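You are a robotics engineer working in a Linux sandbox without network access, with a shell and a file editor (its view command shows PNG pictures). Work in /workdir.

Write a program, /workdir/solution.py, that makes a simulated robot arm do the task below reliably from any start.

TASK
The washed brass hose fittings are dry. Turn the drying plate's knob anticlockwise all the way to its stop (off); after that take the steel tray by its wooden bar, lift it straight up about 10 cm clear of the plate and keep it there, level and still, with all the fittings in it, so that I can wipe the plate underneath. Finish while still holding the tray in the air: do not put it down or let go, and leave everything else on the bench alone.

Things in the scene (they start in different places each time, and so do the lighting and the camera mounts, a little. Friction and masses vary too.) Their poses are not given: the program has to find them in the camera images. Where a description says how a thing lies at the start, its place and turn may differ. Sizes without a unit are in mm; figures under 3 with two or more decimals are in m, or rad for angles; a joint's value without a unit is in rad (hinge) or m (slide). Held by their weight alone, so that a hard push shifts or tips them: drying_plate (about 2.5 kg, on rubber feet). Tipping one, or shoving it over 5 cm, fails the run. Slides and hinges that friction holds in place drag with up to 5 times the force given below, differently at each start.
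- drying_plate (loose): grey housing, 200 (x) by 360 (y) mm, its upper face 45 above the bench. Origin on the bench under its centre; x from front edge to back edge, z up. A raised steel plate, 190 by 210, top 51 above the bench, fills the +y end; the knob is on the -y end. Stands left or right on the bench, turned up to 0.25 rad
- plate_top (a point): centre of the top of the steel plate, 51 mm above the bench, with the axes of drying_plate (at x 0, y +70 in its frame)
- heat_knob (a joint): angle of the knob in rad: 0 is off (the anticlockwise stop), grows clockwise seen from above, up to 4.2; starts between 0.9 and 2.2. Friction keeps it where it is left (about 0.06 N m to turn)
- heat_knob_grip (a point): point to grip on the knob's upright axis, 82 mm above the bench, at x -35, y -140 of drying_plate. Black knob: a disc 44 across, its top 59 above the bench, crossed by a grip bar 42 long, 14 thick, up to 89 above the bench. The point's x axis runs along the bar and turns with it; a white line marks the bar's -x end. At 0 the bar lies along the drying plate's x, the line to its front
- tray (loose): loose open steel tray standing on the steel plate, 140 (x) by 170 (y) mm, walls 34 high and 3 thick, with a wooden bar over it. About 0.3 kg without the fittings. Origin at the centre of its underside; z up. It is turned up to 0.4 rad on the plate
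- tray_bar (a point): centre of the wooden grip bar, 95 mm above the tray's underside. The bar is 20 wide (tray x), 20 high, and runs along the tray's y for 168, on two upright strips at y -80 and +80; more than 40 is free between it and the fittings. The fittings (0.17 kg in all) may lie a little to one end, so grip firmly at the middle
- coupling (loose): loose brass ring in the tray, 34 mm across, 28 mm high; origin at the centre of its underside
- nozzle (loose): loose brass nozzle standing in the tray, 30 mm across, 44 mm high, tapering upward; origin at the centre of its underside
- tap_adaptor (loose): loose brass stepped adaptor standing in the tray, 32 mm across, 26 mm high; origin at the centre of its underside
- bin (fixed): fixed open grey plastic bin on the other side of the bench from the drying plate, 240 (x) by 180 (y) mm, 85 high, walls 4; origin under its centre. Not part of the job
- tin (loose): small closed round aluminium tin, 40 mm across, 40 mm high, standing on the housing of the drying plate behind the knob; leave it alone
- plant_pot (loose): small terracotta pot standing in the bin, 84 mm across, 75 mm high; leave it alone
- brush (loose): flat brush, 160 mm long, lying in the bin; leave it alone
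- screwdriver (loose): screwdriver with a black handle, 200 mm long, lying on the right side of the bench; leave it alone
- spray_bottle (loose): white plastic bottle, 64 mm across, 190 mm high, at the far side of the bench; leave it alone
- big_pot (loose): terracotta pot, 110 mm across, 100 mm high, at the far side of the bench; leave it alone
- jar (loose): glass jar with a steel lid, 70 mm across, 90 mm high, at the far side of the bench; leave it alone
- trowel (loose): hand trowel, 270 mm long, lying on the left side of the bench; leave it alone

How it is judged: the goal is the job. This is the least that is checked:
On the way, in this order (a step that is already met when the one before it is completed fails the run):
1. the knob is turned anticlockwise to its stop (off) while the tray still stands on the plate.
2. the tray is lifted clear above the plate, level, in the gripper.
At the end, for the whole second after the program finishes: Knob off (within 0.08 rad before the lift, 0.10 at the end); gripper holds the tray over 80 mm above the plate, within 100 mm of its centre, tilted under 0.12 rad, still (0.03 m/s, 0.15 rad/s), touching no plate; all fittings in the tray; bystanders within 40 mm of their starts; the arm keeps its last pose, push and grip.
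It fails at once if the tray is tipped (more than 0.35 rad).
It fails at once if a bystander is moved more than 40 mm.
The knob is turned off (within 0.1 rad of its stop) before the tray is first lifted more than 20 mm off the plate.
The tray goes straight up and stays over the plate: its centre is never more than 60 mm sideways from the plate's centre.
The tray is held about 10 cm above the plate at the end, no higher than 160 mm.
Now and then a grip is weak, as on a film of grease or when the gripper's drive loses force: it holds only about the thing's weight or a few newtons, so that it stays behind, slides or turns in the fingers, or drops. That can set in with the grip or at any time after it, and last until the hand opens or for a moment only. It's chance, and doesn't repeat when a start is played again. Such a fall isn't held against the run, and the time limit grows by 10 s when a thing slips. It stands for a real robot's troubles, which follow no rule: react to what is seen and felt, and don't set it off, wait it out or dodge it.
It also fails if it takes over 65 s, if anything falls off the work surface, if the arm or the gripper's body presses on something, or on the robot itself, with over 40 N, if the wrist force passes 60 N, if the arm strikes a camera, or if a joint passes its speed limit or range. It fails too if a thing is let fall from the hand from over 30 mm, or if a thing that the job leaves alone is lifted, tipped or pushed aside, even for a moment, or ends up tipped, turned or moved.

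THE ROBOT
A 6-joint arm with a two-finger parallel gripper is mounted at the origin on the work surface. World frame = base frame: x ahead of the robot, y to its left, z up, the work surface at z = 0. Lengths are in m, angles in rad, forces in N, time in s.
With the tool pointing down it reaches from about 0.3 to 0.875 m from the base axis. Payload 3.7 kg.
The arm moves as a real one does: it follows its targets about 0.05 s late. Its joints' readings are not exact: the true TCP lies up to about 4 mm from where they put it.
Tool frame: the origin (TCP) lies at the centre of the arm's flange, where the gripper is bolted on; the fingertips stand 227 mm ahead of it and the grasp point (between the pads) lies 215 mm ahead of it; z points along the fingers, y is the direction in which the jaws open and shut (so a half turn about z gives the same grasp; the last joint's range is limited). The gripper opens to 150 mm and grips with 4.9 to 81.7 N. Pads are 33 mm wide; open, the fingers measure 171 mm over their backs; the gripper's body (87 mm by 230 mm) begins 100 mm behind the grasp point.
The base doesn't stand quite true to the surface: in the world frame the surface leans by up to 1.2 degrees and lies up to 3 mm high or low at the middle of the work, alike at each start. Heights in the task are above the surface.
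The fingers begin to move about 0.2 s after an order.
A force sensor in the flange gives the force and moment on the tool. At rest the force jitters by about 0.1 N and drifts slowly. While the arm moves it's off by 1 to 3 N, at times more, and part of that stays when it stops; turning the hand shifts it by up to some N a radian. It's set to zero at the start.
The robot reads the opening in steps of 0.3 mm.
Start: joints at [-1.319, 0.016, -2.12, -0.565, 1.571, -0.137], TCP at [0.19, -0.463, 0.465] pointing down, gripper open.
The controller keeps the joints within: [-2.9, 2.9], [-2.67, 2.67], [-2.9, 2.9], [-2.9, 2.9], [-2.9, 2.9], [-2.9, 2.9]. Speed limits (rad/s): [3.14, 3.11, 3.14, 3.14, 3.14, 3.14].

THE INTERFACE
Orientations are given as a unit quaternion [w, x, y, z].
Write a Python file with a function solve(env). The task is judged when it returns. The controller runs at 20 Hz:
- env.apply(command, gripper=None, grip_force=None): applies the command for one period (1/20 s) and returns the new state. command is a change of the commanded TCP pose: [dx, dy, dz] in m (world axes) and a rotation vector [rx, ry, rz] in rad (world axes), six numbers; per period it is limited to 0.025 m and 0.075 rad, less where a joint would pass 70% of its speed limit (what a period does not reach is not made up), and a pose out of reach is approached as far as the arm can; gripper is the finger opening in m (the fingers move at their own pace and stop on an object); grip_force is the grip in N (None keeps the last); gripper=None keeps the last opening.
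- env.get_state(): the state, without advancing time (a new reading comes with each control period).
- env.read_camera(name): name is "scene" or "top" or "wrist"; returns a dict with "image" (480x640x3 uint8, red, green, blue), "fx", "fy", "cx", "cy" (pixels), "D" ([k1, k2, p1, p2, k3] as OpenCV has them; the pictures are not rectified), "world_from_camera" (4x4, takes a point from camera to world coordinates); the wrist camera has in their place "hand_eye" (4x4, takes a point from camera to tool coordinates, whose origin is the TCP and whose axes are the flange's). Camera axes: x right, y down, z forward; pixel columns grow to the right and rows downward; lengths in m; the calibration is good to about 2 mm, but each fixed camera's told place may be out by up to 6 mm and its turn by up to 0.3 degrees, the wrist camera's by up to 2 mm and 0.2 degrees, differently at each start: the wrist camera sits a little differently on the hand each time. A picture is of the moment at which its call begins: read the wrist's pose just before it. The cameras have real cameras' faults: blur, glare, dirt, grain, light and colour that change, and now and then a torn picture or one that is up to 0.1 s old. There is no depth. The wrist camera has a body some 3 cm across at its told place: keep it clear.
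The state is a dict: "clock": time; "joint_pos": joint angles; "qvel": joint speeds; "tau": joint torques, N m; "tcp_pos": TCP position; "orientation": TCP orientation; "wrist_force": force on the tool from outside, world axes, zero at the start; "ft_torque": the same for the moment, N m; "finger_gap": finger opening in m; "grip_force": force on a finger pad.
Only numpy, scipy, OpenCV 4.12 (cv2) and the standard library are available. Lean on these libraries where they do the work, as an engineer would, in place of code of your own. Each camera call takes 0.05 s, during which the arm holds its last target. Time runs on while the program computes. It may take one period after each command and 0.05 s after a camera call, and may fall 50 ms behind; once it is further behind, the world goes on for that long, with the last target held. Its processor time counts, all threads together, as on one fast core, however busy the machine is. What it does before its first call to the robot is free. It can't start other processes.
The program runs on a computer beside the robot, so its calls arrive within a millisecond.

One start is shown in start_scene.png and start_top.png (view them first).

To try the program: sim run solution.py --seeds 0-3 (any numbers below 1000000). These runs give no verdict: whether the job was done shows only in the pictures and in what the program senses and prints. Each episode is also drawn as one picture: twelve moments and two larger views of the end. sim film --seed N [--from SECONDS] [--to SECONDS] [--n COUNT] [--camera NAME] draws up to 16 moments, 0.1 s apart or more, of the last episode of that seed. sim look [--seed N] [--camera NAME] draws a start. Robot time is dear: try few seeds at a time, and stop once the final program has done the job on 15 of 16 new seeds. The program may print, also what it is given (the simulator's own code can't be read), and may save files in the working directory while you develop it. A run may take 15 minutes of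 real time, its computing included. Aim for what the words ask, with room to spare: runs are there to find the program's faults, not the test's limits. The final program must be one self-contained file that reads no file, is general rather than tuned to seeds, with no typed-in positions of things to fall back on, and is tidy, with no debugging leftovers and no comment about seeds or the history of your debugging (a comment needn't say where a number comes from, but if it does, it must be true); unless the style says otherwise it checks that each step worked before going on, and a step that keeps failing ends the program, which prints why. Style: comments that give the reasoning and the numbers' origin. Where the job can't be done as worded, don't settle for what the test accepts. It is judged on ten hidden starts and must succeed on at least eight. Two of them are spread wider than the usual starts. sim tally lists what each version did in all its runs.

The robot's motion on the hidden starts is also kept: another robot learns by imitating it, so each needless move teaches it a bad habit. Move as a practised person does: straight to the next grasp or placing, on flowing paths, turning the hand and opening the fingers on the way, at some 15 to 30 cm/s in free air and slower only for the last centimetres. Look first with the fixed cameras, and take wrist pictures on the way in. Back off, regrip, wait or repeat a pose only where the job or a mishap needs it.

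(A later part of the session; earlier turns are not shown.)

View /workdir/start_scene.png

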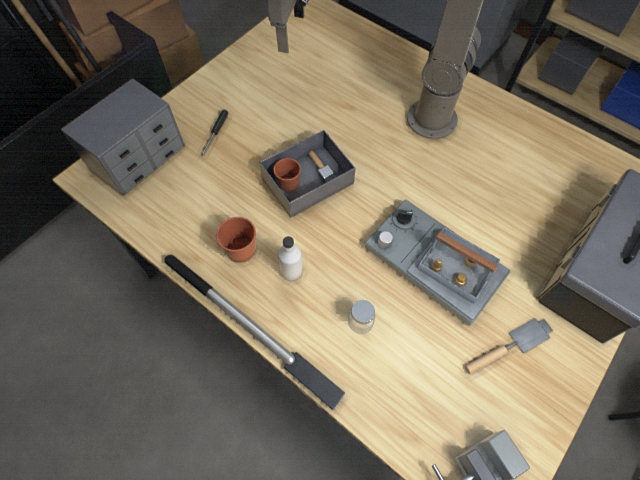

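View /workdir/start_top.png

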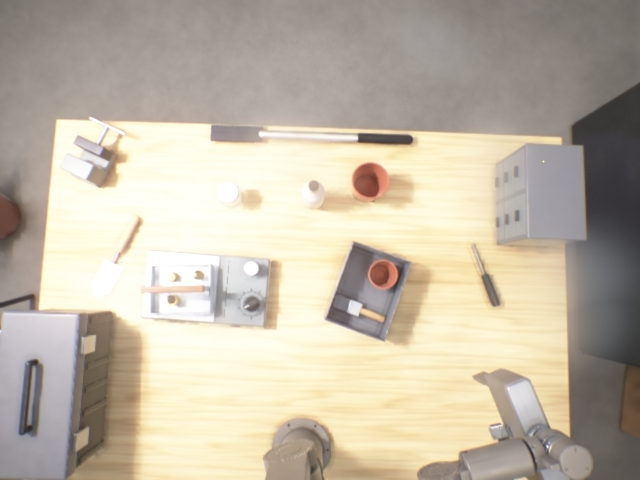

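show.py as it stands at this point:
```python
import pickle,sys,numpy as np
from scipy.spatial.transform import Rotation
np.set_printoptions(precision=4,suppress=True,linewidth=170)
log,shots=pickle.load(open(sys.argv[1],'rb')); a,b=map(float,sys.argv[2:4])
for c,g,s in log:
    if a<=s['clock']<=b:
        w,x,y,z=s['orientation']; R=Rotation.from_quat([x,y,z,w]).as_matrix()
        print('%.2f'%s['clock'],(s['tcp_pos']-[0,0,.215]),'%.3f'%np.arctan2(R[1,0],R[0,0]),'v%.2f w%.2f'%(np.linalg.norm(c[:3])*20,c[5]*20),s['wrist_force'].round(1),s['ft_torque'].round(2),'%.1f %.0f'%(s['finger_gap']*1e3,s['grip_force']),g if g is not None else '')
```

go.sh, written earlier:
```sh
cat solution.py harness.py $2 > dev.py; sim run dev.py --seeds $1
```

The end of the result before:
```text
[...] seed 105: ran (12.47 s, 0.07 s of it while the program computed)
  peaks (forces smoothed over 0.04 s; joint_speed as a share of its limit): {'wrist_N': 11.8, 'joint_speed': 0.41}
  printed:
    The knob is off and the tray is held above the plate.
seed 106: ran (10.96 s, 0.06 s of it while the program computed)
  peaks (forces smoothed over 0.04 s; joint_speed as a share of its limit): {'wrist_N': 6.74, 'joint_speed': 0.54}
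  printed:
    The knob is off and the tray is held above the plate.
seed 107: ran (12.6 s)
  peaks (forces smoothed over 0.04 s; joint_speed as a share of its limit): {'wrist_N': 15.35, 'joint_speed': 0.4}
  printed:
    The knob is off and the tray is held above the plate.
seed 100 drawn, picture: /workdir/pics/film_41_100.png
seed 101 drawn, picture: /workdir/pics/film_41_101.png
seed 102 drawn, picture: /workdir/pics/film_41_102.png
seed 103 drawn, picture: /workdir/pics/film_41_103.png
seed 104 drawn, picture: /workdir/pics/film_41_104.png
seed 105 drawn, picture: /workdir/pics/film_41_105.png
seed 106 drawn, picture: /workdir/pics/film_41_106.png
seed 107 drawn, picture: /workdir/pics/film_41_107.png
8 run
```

```bash
cd /workdir; cat > ends.py <<'E'
import cv2,sys,numpy as np
R=[cv2.resize(cv2.imread(f)[675:],(800,300),interpolation=cv2.INTER_AREA) for f in sys.argv[1:]]
cv2.imwrite('b.png',np.vstack([np.hstack(R[i:i+2]) for i in range(0,len(R),2)]))
E
python3 ends.py pics/film_41_10*.png
cat > hookbase.py <<'E'
H={'z0':None,'n':-1}
_apply=Rec.apply
def ap(s,c,gripper=None,grip_force=None):
    st=_apply(s,c,gripper,grip_force)
    if MODE=='reading' and 0<=H['n']<4: st=dict(st,grip_force=9.)
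    if MODE=='slide' and 0<=H['n']<9: st=dict(st,grip_force=70.)
    return st
Rec.apply=ap
def HOOK(s,g,f):
    if not s.log: return g,f
    st=s.log[-1][2]; z=st['tcp_pos'][2]
    if H['n']>=0:
        H['n']+=1
        if MODE=='slide' and H['n']==1: return 0.,70.
    elif st['grip_force']>60:
        if H['z0'] is None: H['z0']=z
        if z>H['z0']+AT:
            H['n']=0; print('  fault on',st['clock'])
            if MODE=='slide': return 0.0205,f
    return g,f
E
i=23; for m in "MODE='reading';AT=0.06" "MODE='slide';AT=0.04"; do (echo "$m"; cat hookbase.py) > hook.py; echo "== $m"; sh go.sh $i hook.py | grep -v -e guess_ -e _dial -e read_k; i=$((i+1)); done
```

View /workdir/b.png

```text
== MODE='reading';AT=0.06
seed 23: ran (15.77 s, 0.07 s of it while the program computed)
  peaks (forces smoothed over 0.04 s; joint_speed as a share of its limit): {'wrist_N': 8.0, 'joint_speed': 0.4}
  printed:
      0.17 find_bar [ 0.5359  0.2222  0.146  -0.5393]
      4.12 take [ 0.1567  0.0775  0.0427 -0.0844]
      5.82 turn_to_stop True
      7.87 fit_bar [ 0.5404  0.2185  0.1483 -0.5472]
      8.12 fit_bar [ 0.5404  0.2182  0.1483 -0.5482]
      9.27 take [ 0.2062  0.0911 -0.2938  0.148 ]
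         points 50 agree 49
      9.77 movement [0.     0.0001]
      fault on 10.0667
    the grip on the tray gave way
         points 50 agree 49
      12.27 movement [0.0006 0.0001]
      13.02 take [ 0.2756  0.0809 -0.1012  0.1343]
         points 49 agree 49
      13.52 movement [0.0004 0.0001]
         points 49 agree 42
      14.47 movement [0.0007 0.0002]
    The knob is off and the tray is held above the plate.
    /workdir/data/run_215204793.pkl
seed 23 drawn, picture: /workdir/pics/film_42_23.png
1 run
== MODE='slide';AT=0.04
seed 24: ran (11.4 s, 0.1 s of it while the program computed)
  peaks (forces smoothed over 0.04 s; joint_speed as a share of its limit): {'wrist_N': 18.61, 'joint_speed': 0.53}
  printed:
      0.15 find_bar [ 0.6211 -0.0941  0.146   0.3544]
      3.65 take [-0.0459  0.0604 -0.2002  0.0284]
      5.20 turn_to_stop True
      7.25 fit_bar [ 0.6268 -0.0962  0.1459  0.3605]
      7.50 fit_bar [ 0.6268 -0.0961  0.1459  0.3525]
      8.65 take [-0.0363  0.0849 -0.3124  0.0162]
         points 59 agree 55
      9.15 movement [-0.0002  0.0001]
      fault on 9.3
         points 59 agree 50
      10.10 movement [0.0003 0.0003]
    The knob is off and the tray is held above the plate.
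    /workdir/data/run_215230115.pkl
seed 24 drawn, picture: /workdir/pics/film_43_24.png
1 run
```

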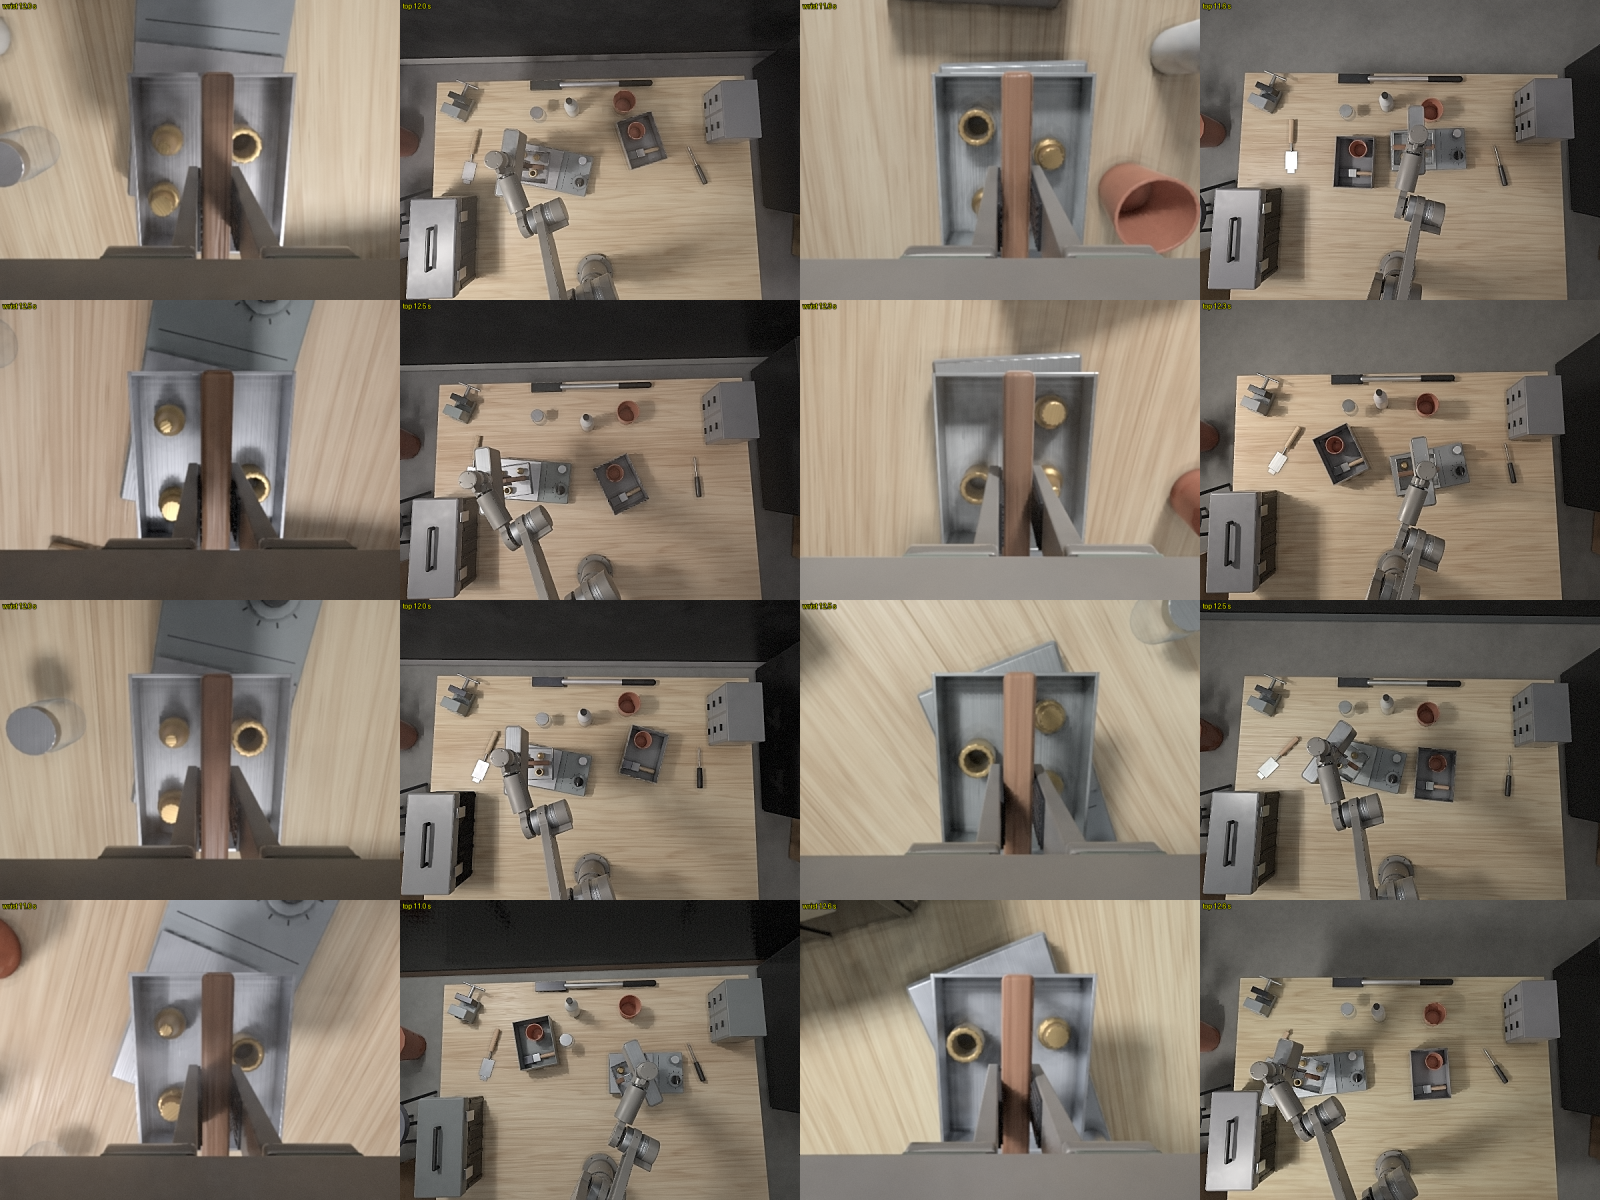

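```bash
cd /workdir; sed -i "s/H\['n'\]==1: return/H['n']==2: return/" hookbase.py; (echo "MODE='slide';AT=0.04"; cat hookbase.py) > hook.py; sh go.sh 24 hook.py | grep -v -e guess_ -e _dial -e read_k; python3 show.py $(ls -t data/run_*|head -1) 9.3 13 | cut -c1-120
```

```text
seed 24: ran (15.17 s, 0.07 s of it while the program computed)
  peaks (forces smoothed over 0.04 s; joint_speed as a share of its limit): {'wrist_N': 13.16, 'joint_speed': 0.5}
  printed:
      0.17 find_bar [ 0.6211 -0.0941  0.146   0.3544]
      3.62 take [-0.0221  0.0341 -0.6034  0.0156]
      5.17 turn_to_stop True
      7.28 fit_bar [ 0.6268 -0.0962  0.1456  0.3608]
      7.53 fit_bar [ 0.6267 -0.096   0.1456  0.353 ]
      8.68 take [-0.0067  0.1274 -0.2223  0.0132]
         points 64 agree 60
      9.18 movement [0.0001 0.0001]
      fault on 9.325
         points 64 agree 38
      10.12 movement [0.0212 0.0008]
         points 64 agree 38
      10.18 movement [0.0212 0.0008]
    the grip on the tray gave way
         points 64 agree 41
      11.62 movement [0.0217 0.0005]
      12.43 take [-0.0225  0.0538  0.057   0.0212]
         points 62 agree 55
      12.93 movement [0.0001 0.0004]
         points 62 agree 49
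      13.88 movement [-0.0007  0.0003]
    The knob is off and the tray is held above the plate.
    /workdir/data/run_215269234.pkl
seed 24 drawn, picture: /workdir/pics/film_44_24.png
1 run
9.32 [ 0.6263 -0.0963  0.1727] -1.218 v0.14 w0.00 [-1.2  0.6 -6.6] [-0.01  0.13  0.02] 18.9 70 
9.38 [ 0.6264 -0.0963  0.1802] -1.218 v0.14 w0.00 [-0.8  0.6 -4.6] [-0.03  0.02  0.03] 18.9 70 0.0205
9.43 [ 0.6265 -0.0963  0.1882] -1.218 v0.14 w0.00 [-0.5  0.3 -4.7] [-0.06 -0.05  0.01] 18.9 70 
9.47 [ 0.6266 -0.0963  0.1959] -1.218 v0.14 w0.00 [-0.8 -0.4 -4.6] [-0.04 -0.03  0.01] 18.9 70 0.0
9.53 [ 0.6266 -0.0963  0.2032] -1.218 v0.14 w0.00 [-0.8 -0.3 -4.1] [-0.03 -0.    0.02] 18.9 70 
9.57 [ 0.6266 -0.0963  0.2103] -1.218 v0.13 w0.00 [-1.   0.4 -1.9] [0.01 0.05 0.02] 20.1 0 
9.62 [ 0.6267 -0.0964  0.2177] -1.218 v0.11 w0.00 [-0.4 -0.8 -0. ] [-0.01  0.    0.03] 20.4 0 
9.68 [ 0.6266 -0.0963  0.2229] -1.218 v0.09 w0.00 [-1.3 -0.2 -1.2] [-0.07  0.15  0.02] 19.8 70 
9.72 [ 0.6265 -0.0963  0.2271] -1.218 v0.06 w0.00 [-0.6 -0.2 -3.9] [-0.1  -0.07  0.01] 19.8 70 
9.78 [ 0.6266 -0.0963  0.2302] -1.218 v0.03 w0.00 [-1.4  0.  -3.9] [-0.07 -0.05  0.03] 19.8 70 
9.82 [ 0.6267 -0.0964  0.2317] -1.218 v0.01 w0.00 [-1.1  0.4 -4. ] [-0.05 -0.04  0.02] 19.8 70 
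9.88 [ 0.6267 -0.0964  0.2318] -1.218 v0.00 w0.00 [-0.8  0.5 -5.1] [-0.06 -0.05  0.02] 19.8 70 
9.93 [ 0.6267 -0.0963  0.2317] -1.218 v0.00 w0.00 [-0.6  0.6 -4.9] [-0.03  0.02  0.01] 19.8 70 
9.97 [ 0.6267 -0.0964  0.2317] -1.218 v0.00 w0.00 [-0.8  0.9 -4.9] [-0.03 -0.02  0.01] 19.8 70 
10.03 [ 0.6267 -0.0963  0.2317] -1.218 v0.00 w0.00 [-0.6  0.8 -4.8] [-0.02  0.01  0.01] 19.8 70 
10.07 [ 0.6267 -0.0963  0.2317] -1.218 v0.00 w0.00 [-0.4  0.5 -4.9] [-0.03 -0.01  0.01] 19.8 70 
10.22 [ 0.6267 -0.0964  0.2316] -1.218 v0.01 w0.00 [-0.7  0.6 -4.6] [-0.03 -0.01  0.02] 19.8 70 
10.28 [ 0.6267 -0.0964  0.2311] -1.218 v0.05 w0.00 [-0.8  1.  -3.8] [-0.01  0.07  0.02] 19.8 70 
10.32 [ 0.6268 -0.0963  0.2295] -1.218 v0.10 w0.00 [-1.4  0.7 -2.9] [-0.01  0.02  0.03] 19.8 70 
10.38 [ 0.6269 -0.0963  0.2253] -1.218 v0.14 w0.00 [-0.3  0.2 -2.3] [-0.03 -0.09  0.01] 19.8 70 
10.43 [ 0.6269 -0.0963  0.218 ] -1.218 v0.15 w0.00 [-1.3  0.4 -3.8] [-0.02 -0.06  0.03] 19.8 70 
10.47 [ 0.6267 -0.0962  0.2091] -1.218 v0.15 w0.00 [-0.3  0.3 -4.7] [-0.01  0.01  0.  ] 19.8 70 
10.53 [ 0.6266 -0.0962  0.2003] -1.218 v0.15 w0.00 [-0.3 -0.6 -5.3] [-0.03  0.05  0.02] 19.8 70 
10.57 [ 0.6265 -0.0962  0.1921] -1.218 v0.15 w0.00 [-0.8 -0.8 -4.7] [-0.01  0.03  0.01] 19.8 70 
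10.62 [ 0.6265 -0.0962  0.1845] -1.218 v0.14 w0.00 [-1.2  0.5 -4.6] [-0.02 -0.    0.03] 19.8 70 
10.68 [ 0.6266 -0.0962  0.1773] -1.218 v0.11 w0.00 [-1.1 -0.2 -5. ] [-0.05 -0.04  0.04] 19.8 70 
10.72 [ 0.6265 -0.0961  0.1713] -1.218 v0.06 w0.00 [-1.1  1.  -5.7] [-0.01  0.02  0.02] 19.8 70 
10.78 [ 0.6264 -0.0961  0.1675] -1.218 v0.03 w0.00 [-0.6  0.9 -5.9] [0.01 0.07 0.03] 19.8 70 
10.82 [ 0.6266 -0.0962  0.1663] -1.218 v0.03 w0.00 [-0.7  0.8 -5.3] [-0.01  0.06  0.01] 19.8 70 
10.88 [ 0.6268 -0.0962  0.1663] -1.218 v0.03 w0.00 [-0.   0.5 -4.3] [-0.02 -0.02 -0.  ] 19.8 70 
10.93 [ 0.627  -0.0963  0.1664] -1.218 v0.03 w0.00 [ 0.4  0.5 -3.8] [-0.03 -0.06 -0.  ] 19.8 70 
10.97 [ 0.627  -0.0963  0.1657] -1.218 v0.03 w0.00 [ 0.2  0.7 -3.6] [-0.01 -0.04  0.  ] 19.8 70 
11.03 [ 0.6269 -0.0963  0.1642] -1.218 v0.03 w0.00 [-0.8  0.9 -4.4] [-0.02  0.    0.01] 19.8 70 
11.07 [ 0.6268 -0.0962  0.1624] -1.218 v0.03 w0.00 [-1.1  0.9 -4.2] [-0.01  0.01  0.02] 19.8 70 
11.12 [ 0.6268 -0.0962  0.1606] -1.218 v0.03 w0.00 [-0.4 -0.1 -3.8] [-0.    0.02  0.02] 19.8 70 
11.18 [ 0.6268 -0.0962  0.1588] -1.218 v0.03 w0.00 [-0.4  0.4 -3.8] [0.01 0.02 0.  ] 19.8 70 
11.22 [ 0.6268 -0.0962  0.1572] -1.218 v0.03 w0.00 [-0.7  0.2 -4.2] [-0.01  0.01  0.02] 19.8 70 
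11.28 [ 0.6269 -0.0962  0.1561] -1.218 v0.03 w0.00 [-3.2 -0.3  4.3] [0.56 0.24 0.09] 19.8 70 
11.32 [ 0.6272 -0.0962  0.1559] -1.218 v0.00 w0.00 [-2.5  0.   7.2] [0.69 0.32 0.11] 19.8 70 0.066
11.38 [ 0.6272 -0.0963  0.1559] -1.218 v0.00 w0.00 [-2.8  0.3  7.6] [0.73 0.4  0.09] 19.8 70 
11.43 [ 0.6272 -0.0963  0.1559] -1.218 v0.00 w0.00 [-2.8  0.1  7.5] [0.73 0.39 0.1 ] 19.8 70 
11.47 [ 0.6272 -0.0963  0.1559] -1.218 v0.00 w0.00 [-2.8  0.2  7.7] [0.73 0.4  0.1 ] 19.8 70 
11.53 [ 0.6272 -0.0963  0.1557] -1.218 v0.00 w0.00 [-0.5 -0.1  0.8] [0.01 0.01 0.02] 23.5 0 
11.57 [ 0.6271 -0.0962  0.1556] -1.218 v0.00 w0.00 [-0.5  0.   0.4] [0.01 0.   0.02] 30.5 0 
11.68 [ 0.627  -0.0962  0.1552] -1.218 v0.00 w0.00 [-0.6  0.2  0.5] [0.03 0.01 0.01] 47.6 0 0.046
11.72 [ 0.627  -0.0962  0.155 ] -1.218 v0.01 w0.00 [-0.6  0.6  0.3] [-0.    0.    0.01] 56.4 0 
11.78 [ 0.6269 -0.0962  0.1542] -1.218 v0.02 w0.00 [-0.6 -0.1  0.1] [0.01 0.01 0.  ] 62.5 0 
11.82 [ 0.6268 -0.0962  0.1529] -1.218 v0.04 w0.00 [ 0.8 -0.3  0.1] [-0.    0.   -0.01] 64.7 0 
11.88 [ 0.6268 -0.0962  0.1509] -1.218 v0.06 w0.00 [-0.   0.1  0.9] [ 0.02 -0.01  0.  ] 61.6 0 
11.93 [ 0.6268 -0.0962  0.1479] -1.218 v0.06 w0.00 [-0.3 -0.1  1.5] [0.03 0.   0.01] 54.9 0 
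11.97 [ 0.6268 -0.0962  0.1443] -1.218 v0.07 w0.00 [-0.9 -0.1  0.6] [0.02 0.01 0.03] 49.1 0 
12.03 [ 0.6267 -0.0961  0.1404] -1.218 v0.06 w0.00 [-0.5 -0.1 -0.9] [ 0.   -0.01  0.01] 47.0 0 
12.07 [ 0.6267 -0.0961  0.1367] -1.218 v0.06 w0.00 [-0.7 -0.3 -0.2] [ 0.01 -0.    0.01] 46.4 0 0.0
12.12 [ 0.6267 -0.0961  0.1336] -1.218 v0.04 w0.00 [-1.1  0.5 -1.1] [-0.01  0.01  0.02] 46.1 0 0.0
12.18 [ 0.6267 -0.0961  0.1314] -1.218 v0.02 w0.00 [-1.1 -0.1 -0.3] [ 0.01 -0.    0.03] 46.1 0 0.0
12.22 [ 0.6267 -0.0961  0.1302] -1.218 v0.01 w0.00 [-1.  -0.1 -0.3] [ 0.01 -0.    0.03] 46.1 0 0.0
12.28 [ 0.6267 -0.0961  0.13  ] -1.218 v0.00 w0.00 [-0.7 -0.2  0.1] [0.01 0.   0.02] 42.1 0 0.0
12.32 [ 0.6267 -0.0961  0.1301] -1.218 v0.00 w0.00 [-0.7 -0.2  0.2] [ 0.02 -0.    0.02] 35.1 0 0.0
12.38 [ 0.6267 -0.0961  0.1301] -1.218 v0.00 w0.00 [-0.7 -0.  -0.1] [0.01 0.01 0.02] 26.8 0 0.0
12.43 [ 0.6267 -0.0962  0.1302] -1.218 v0.00 w0.00 [-2.5 -2.2  2.3] [-0.21 -0.29 -0.03] 18.9 71 0.0
12.53 [ 0.6267 -0.0961  0.1303] -1.218 v0.00 w0.00 [-0.1 -0.  -2.5] [ 0.12 -0.26  0.  ] 18.9 70 
12.57 [ 0.6267 -0.0961  0.1304] -1.218 v0.01 w0.00 [-0.3 -0.1 -4.2] [ 0.02 -0.08  0.02] 18.9 70 
12.62 [ 0.6265 -0.0961  0.1306] -1.218 v0.03 w0.00 [-0.9 -0.1 -4.6] [-0.03 -0.03  0.01] 18.9 70 
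12.68 [ 0.6263 -0.096   0.1315] -1.218 v0.06 w0.00 [-1.1  0.1 -5.4] [-0.02  0.03  0.  ] 18.9 70 
12.72 [ 0.6262 -0.096   0.1341] -1.218 v0.09 w0.00 [-0.9 -0.1 -6.4] [-0.05  0.05  0.01] 18.9 70 
12.78 [ 0.6263 -0.096   0.1387] -1.218 v0.11 w0.00 [-0.9 -0.5 -5.9] [-0.04  0.02  0.02] 18.9 70 
12.82 [ 0.6264 -0.0961  0.1449] -1.218 v0.13 w0.00 [-0.6 -0.3 -5.9] [-0.05 -0.01  0.03] 18.9 70 
12.88 [ 0.6266 -0.0961  0.1523] -1.218 v0.14 w0.00 [-1.1  0.6 -5.1] [-0.04 -0.01  0.02] 18.9 70 
12.97 [ 0.6269 -0.0962  0.1644] -1.218 v0.14 w0.00 [ 0.5  0.3 -4.3] [-0.15 -0.35  0.02] 18.9 70
```

```bash
cd /workdir; sim run solution.py --seeds 108-115 | tee out.txt | grep -v drawn; python3 ends.py $(grep drawn out.txt | awk '{print $NF}'); grep drawn out.txt | head -1
```

View /workdir/b.png

```text
seed 108: ran (12.37 s, 0.07 s of it while the program computed)
  peaks (forces smoothed over 0.04 s; joint_speed as a share of its limit): {'wrist_N': 17.96, 'joint_speed': 0.41}
  printed:
    The knob is off and the tray is held above the plate.
seed 109: ran (11.12 s, 0.07 s of it while the program computed)
  peaks (forces smoothed over 0.04 s; joint_speed as a share of its limit): {'wrist_N': 10.33, 'joint_speed': 0.51}
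  printed:
    The knob is off and the tray is held above the plate.
seed 110: ran (11.12 s, 0.07 s of it while the program computed)
  peaks (forces smoothed over 0.04 s; joint_speed as a share of its limit): {'wrist_N': 7.03, 'joint_speed': 0.41}
  printed:
    The knob is off and the tray is held above the plate.
seed 111: ran (12.94 s, 0.09 s of it while the program computed)
  peaks (forces smoothed over 0.04 s; joint_speed as a share of its limit): {'wrist_N': 9.47, 'joint_speed': 0.41}
  printed:
    The knob is off and the tray is held above the plate.
seed 112: ran (12.76 s, 0.06 s of it while the program computed)
  peaks (forces smoothed over 0.04 s; joint_speed as a share of its limit): {'wrist_N': 7.33, 'joint_speed': 0.5}
  printed:
    The knob is off and the tray is held above the plate.
seed 113: ran (12.16 s, 0.06 s of it while the program computed)
  peaks (forces smoothed over 0.04 s; joint_speed as a share of its limit): {'wrist_N': 8.05, 'joint_speed': 0.4}
  printed:
    The knob is off and the tray is held above the plate.
seed 114: ran (11.87 s, 0.07 s of it while the program computed)
  peaks (forces smoothed over 0.04 s; joint_speed as a share of its limit): {'wrist_N': 11.65, 'joint_speed': 0.49}
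  printed:
    The knob is off and the tray is held above the plate.
seed 115: ran (11.75 s)
  peaks (forces smoothed over 0.04 s; joint_speed as a share of its limit): {'wrist_N': 24.49, 'joint_speed': 0.4}
  printed:
    The knob is off and the tray is held above the plate.
8 run
seed 108 drawn, picture: /workdir/pics/film_52_108.png
```

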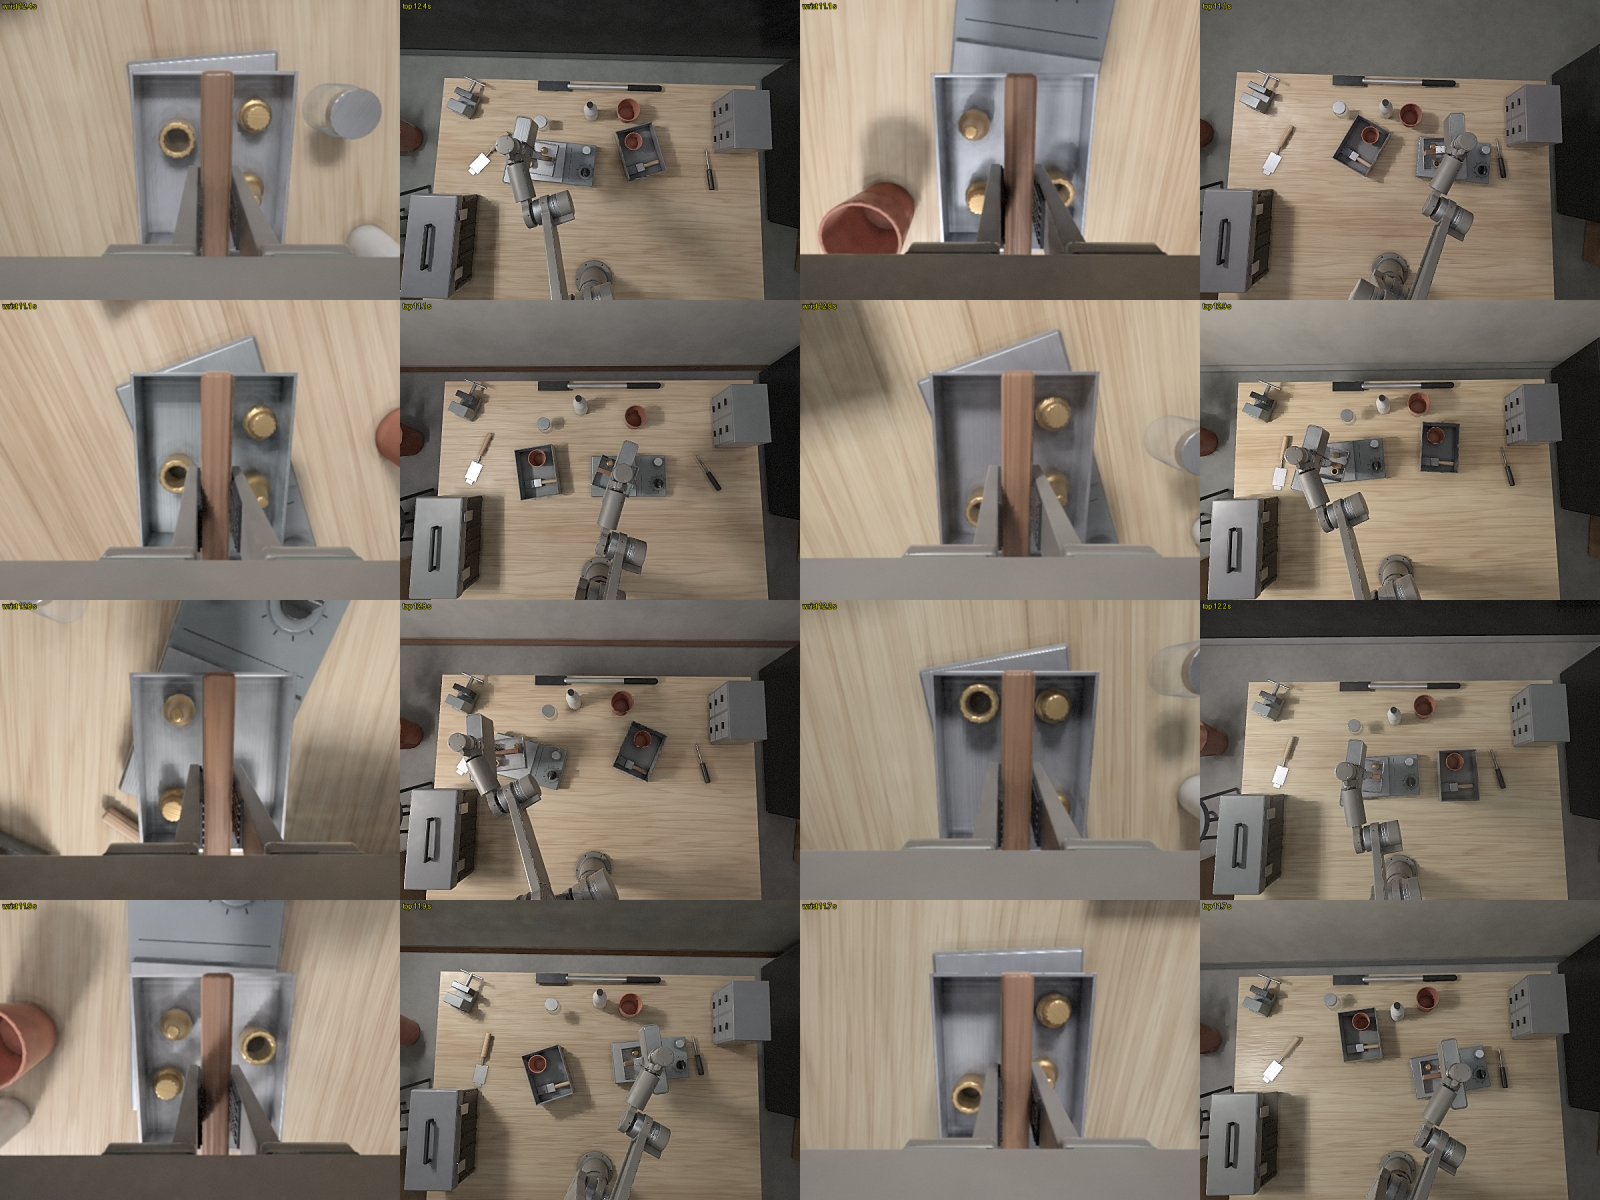

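```bash
cd /workdir; sim tally; mkdir -p dev; mv ed*.py m*.py t[0-9].py vis*.py probe*.py hook*.py harness.py dev.py show.py shots.py ends.py go.sh out.txt a.png b.png data dev/; rm -rf __pycache__; grep -n -i -E "seed|debug|pickle|open\(" solution.py; sed -n 1,62p solution.py; ls
```

```text
version 1, probe0.py: 12 runs, on seeds 0-11; peak wrist force 0 N, highest fall 0 mm, largest shift of a thing to be left alone 0 mm
version 2, probe1.py: 6 runs, on seeds 0-5; peak wrist force 4 N, highest fall 0 mm, largest shift of a thing to be left alone 0 mm
version 3, dev.py: 2 runs, on seeds 0-1; peak wrist force 13 N, highest fall 0 mm, largest shift of a thing to be left alone 1 mm
version 4, dev.py: 6 runs, on seeds 6-11; peak wrist force 52 N, highest fall 0 mm, largest shift of a thing to be left alone 0 mm
version 5, dev.py: 4 runs, on seeds 10,12-14; peak wrist force 20 N, highest fall 0 mm, largest shift of a thing to be left alone 0 mm
version 6, dev.py: 1 runs, on seeds 20; peak wrist force 15 N, highest fall 0 mm, largest shift of a thing to be left alone 0 mm
version 7, dev.py: 1 runs, on seeds 21; peak wrist force 7 N, highest fall 58 mm, largest shift of a thing to be left alone 0 mm
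version 8, dev.py: 1 runs, on seeds 22; peak wrist force 7 N, highest fall 0 mm, largest shift of a thing to be left alone 0 mm
version 9, solution.py as it stands: 16 runs, on seeds 100-115; peak wrist force 24 N, highest fall 0 mm, largest shift of a thing to be left alone 0 mm
version 10, dev.py: 1 runs, on seeds 23; peak wrist force 8 N, highest fall 2 mm, largest shift of a thing to be left alone 0 mm
version 11, dev.py: 1 runs, on seeds 24; peak wrist force 19 N, highest fall 0 mm, largest shift of a thing to be left alone 0 mm
version 12, dev.py: 1 runs, on seeds 24; peak wrist force 13 N, highest fall 4 mm, largest shift of a thing to be left alone 0 mm
"""Turn the drying plate off, then lift the tray by its bar and hold it.

The fixed cameras give the rough layout; wrist pictures taken on the way in fix
each grasp; the knob's stop is felt with the wrist sensor and confirmed by eye;
the held tray is watched for slip, and set down and taken again if it slips.

A pose is (x, y, z, yaw) in the world: every thing here stands upright and the
hand always points down. Units are m, rad, N and s.
"""
from collections import namedtuple

import cv2
import numpy as np
from scipy.optimize import least_squares
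from scipy.spatial.transform import Rotation

cv2.setNumThreads(1)    # all threads' time is counted, so more of them gain nothing

# ---- Sizes from the task description ----------------------------------------
DT = 0.05
GRASP_AHEAD = 0.215                     # flange to grasp point
PAD_WIDTH = 0.033
HOUSING_HALF = np.array([0.100, 0.180])
# The "dial" frame is on the knob's axis, in the housing's upper face, with the
# housing's axes. The offsets below are in that frame.
DIAL_IN_HOUSING = np.array([-0.035, -0.140, 0.045])
KNOB_DISC_TOP = 0.059 - 0.045
KNOB_TOP = 0.089 - 0.045
KNOB_THICK = 0.014
BAR_OVER_PLATE = np.array([0.035, 0.210, 0.051 + 0.095 - 0.045])
BAR_THICK = 0.020
LIFT = 0.100

# ---- Marks on the dial, measured in wrist pictures --------------------------
# Eight ticks 0.6 rad apart span the knob's 4.2 rad, clockwise from the front.
# Their radius is the one at which views from different heights agree.
TICK_TURNS = np.pi - 0.6 * np.arange(8)
TICKS = 0.0406 * np.c_[np.cos(TICK_TURNS), np.sin(TICK_TURNS), np.zeros(8)]

# ---- Choices ----------------------------------------------------------------
FAST, NEAR, SLOW = 0.28, 0.16, 0.07     # m/s: free air, coming down, last 2 cm
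TURN_RATE = 1.3                         # rad/s; the controller allows 1.5
WRIST_RANGE = 2.8                       # the last joint ends at 2.9
OPENING = 0.066         # shows the dial between the fingers, yet passes the tin
KNOB_GRIP_HEIGHT = 0.037    # over the dial; the fingertips clear the disc by 11 mm
BAR_GRIP_DEPTH = 0.015  # room to slide before a drop; tips 20 mm over the nozzle
KNOB_FORCE = 35.0       # the jaws then yield near 0.9 N m, sparing the loose housing
SOFT_FORCE = 8.0        # while the hand centres itself on the knob
BAR_FORCE = 70.0        # firm, as the fittings may lie off centre
KNOB_DRAG = 0.3         # N m at most: five times the stated 0.06
STOP_TORQUE = 0.2       # N m above the drag, which is steady to about 0.03
OFF_WITHIN = 0.07       # the job allows 0.08; the white line is read to about 0.03
BUMP = 12.0             # N; well above the sensor's 1 to 3 N error in motion
TRIES = 4


class Failure(Exception):
    """A step that keeps failing; it ends the program."""


# ---- Geometry ---------------------------------------------------------------
def rot2(angle):
dev
pics
solution.py
start_scene.png
start_top.png
```

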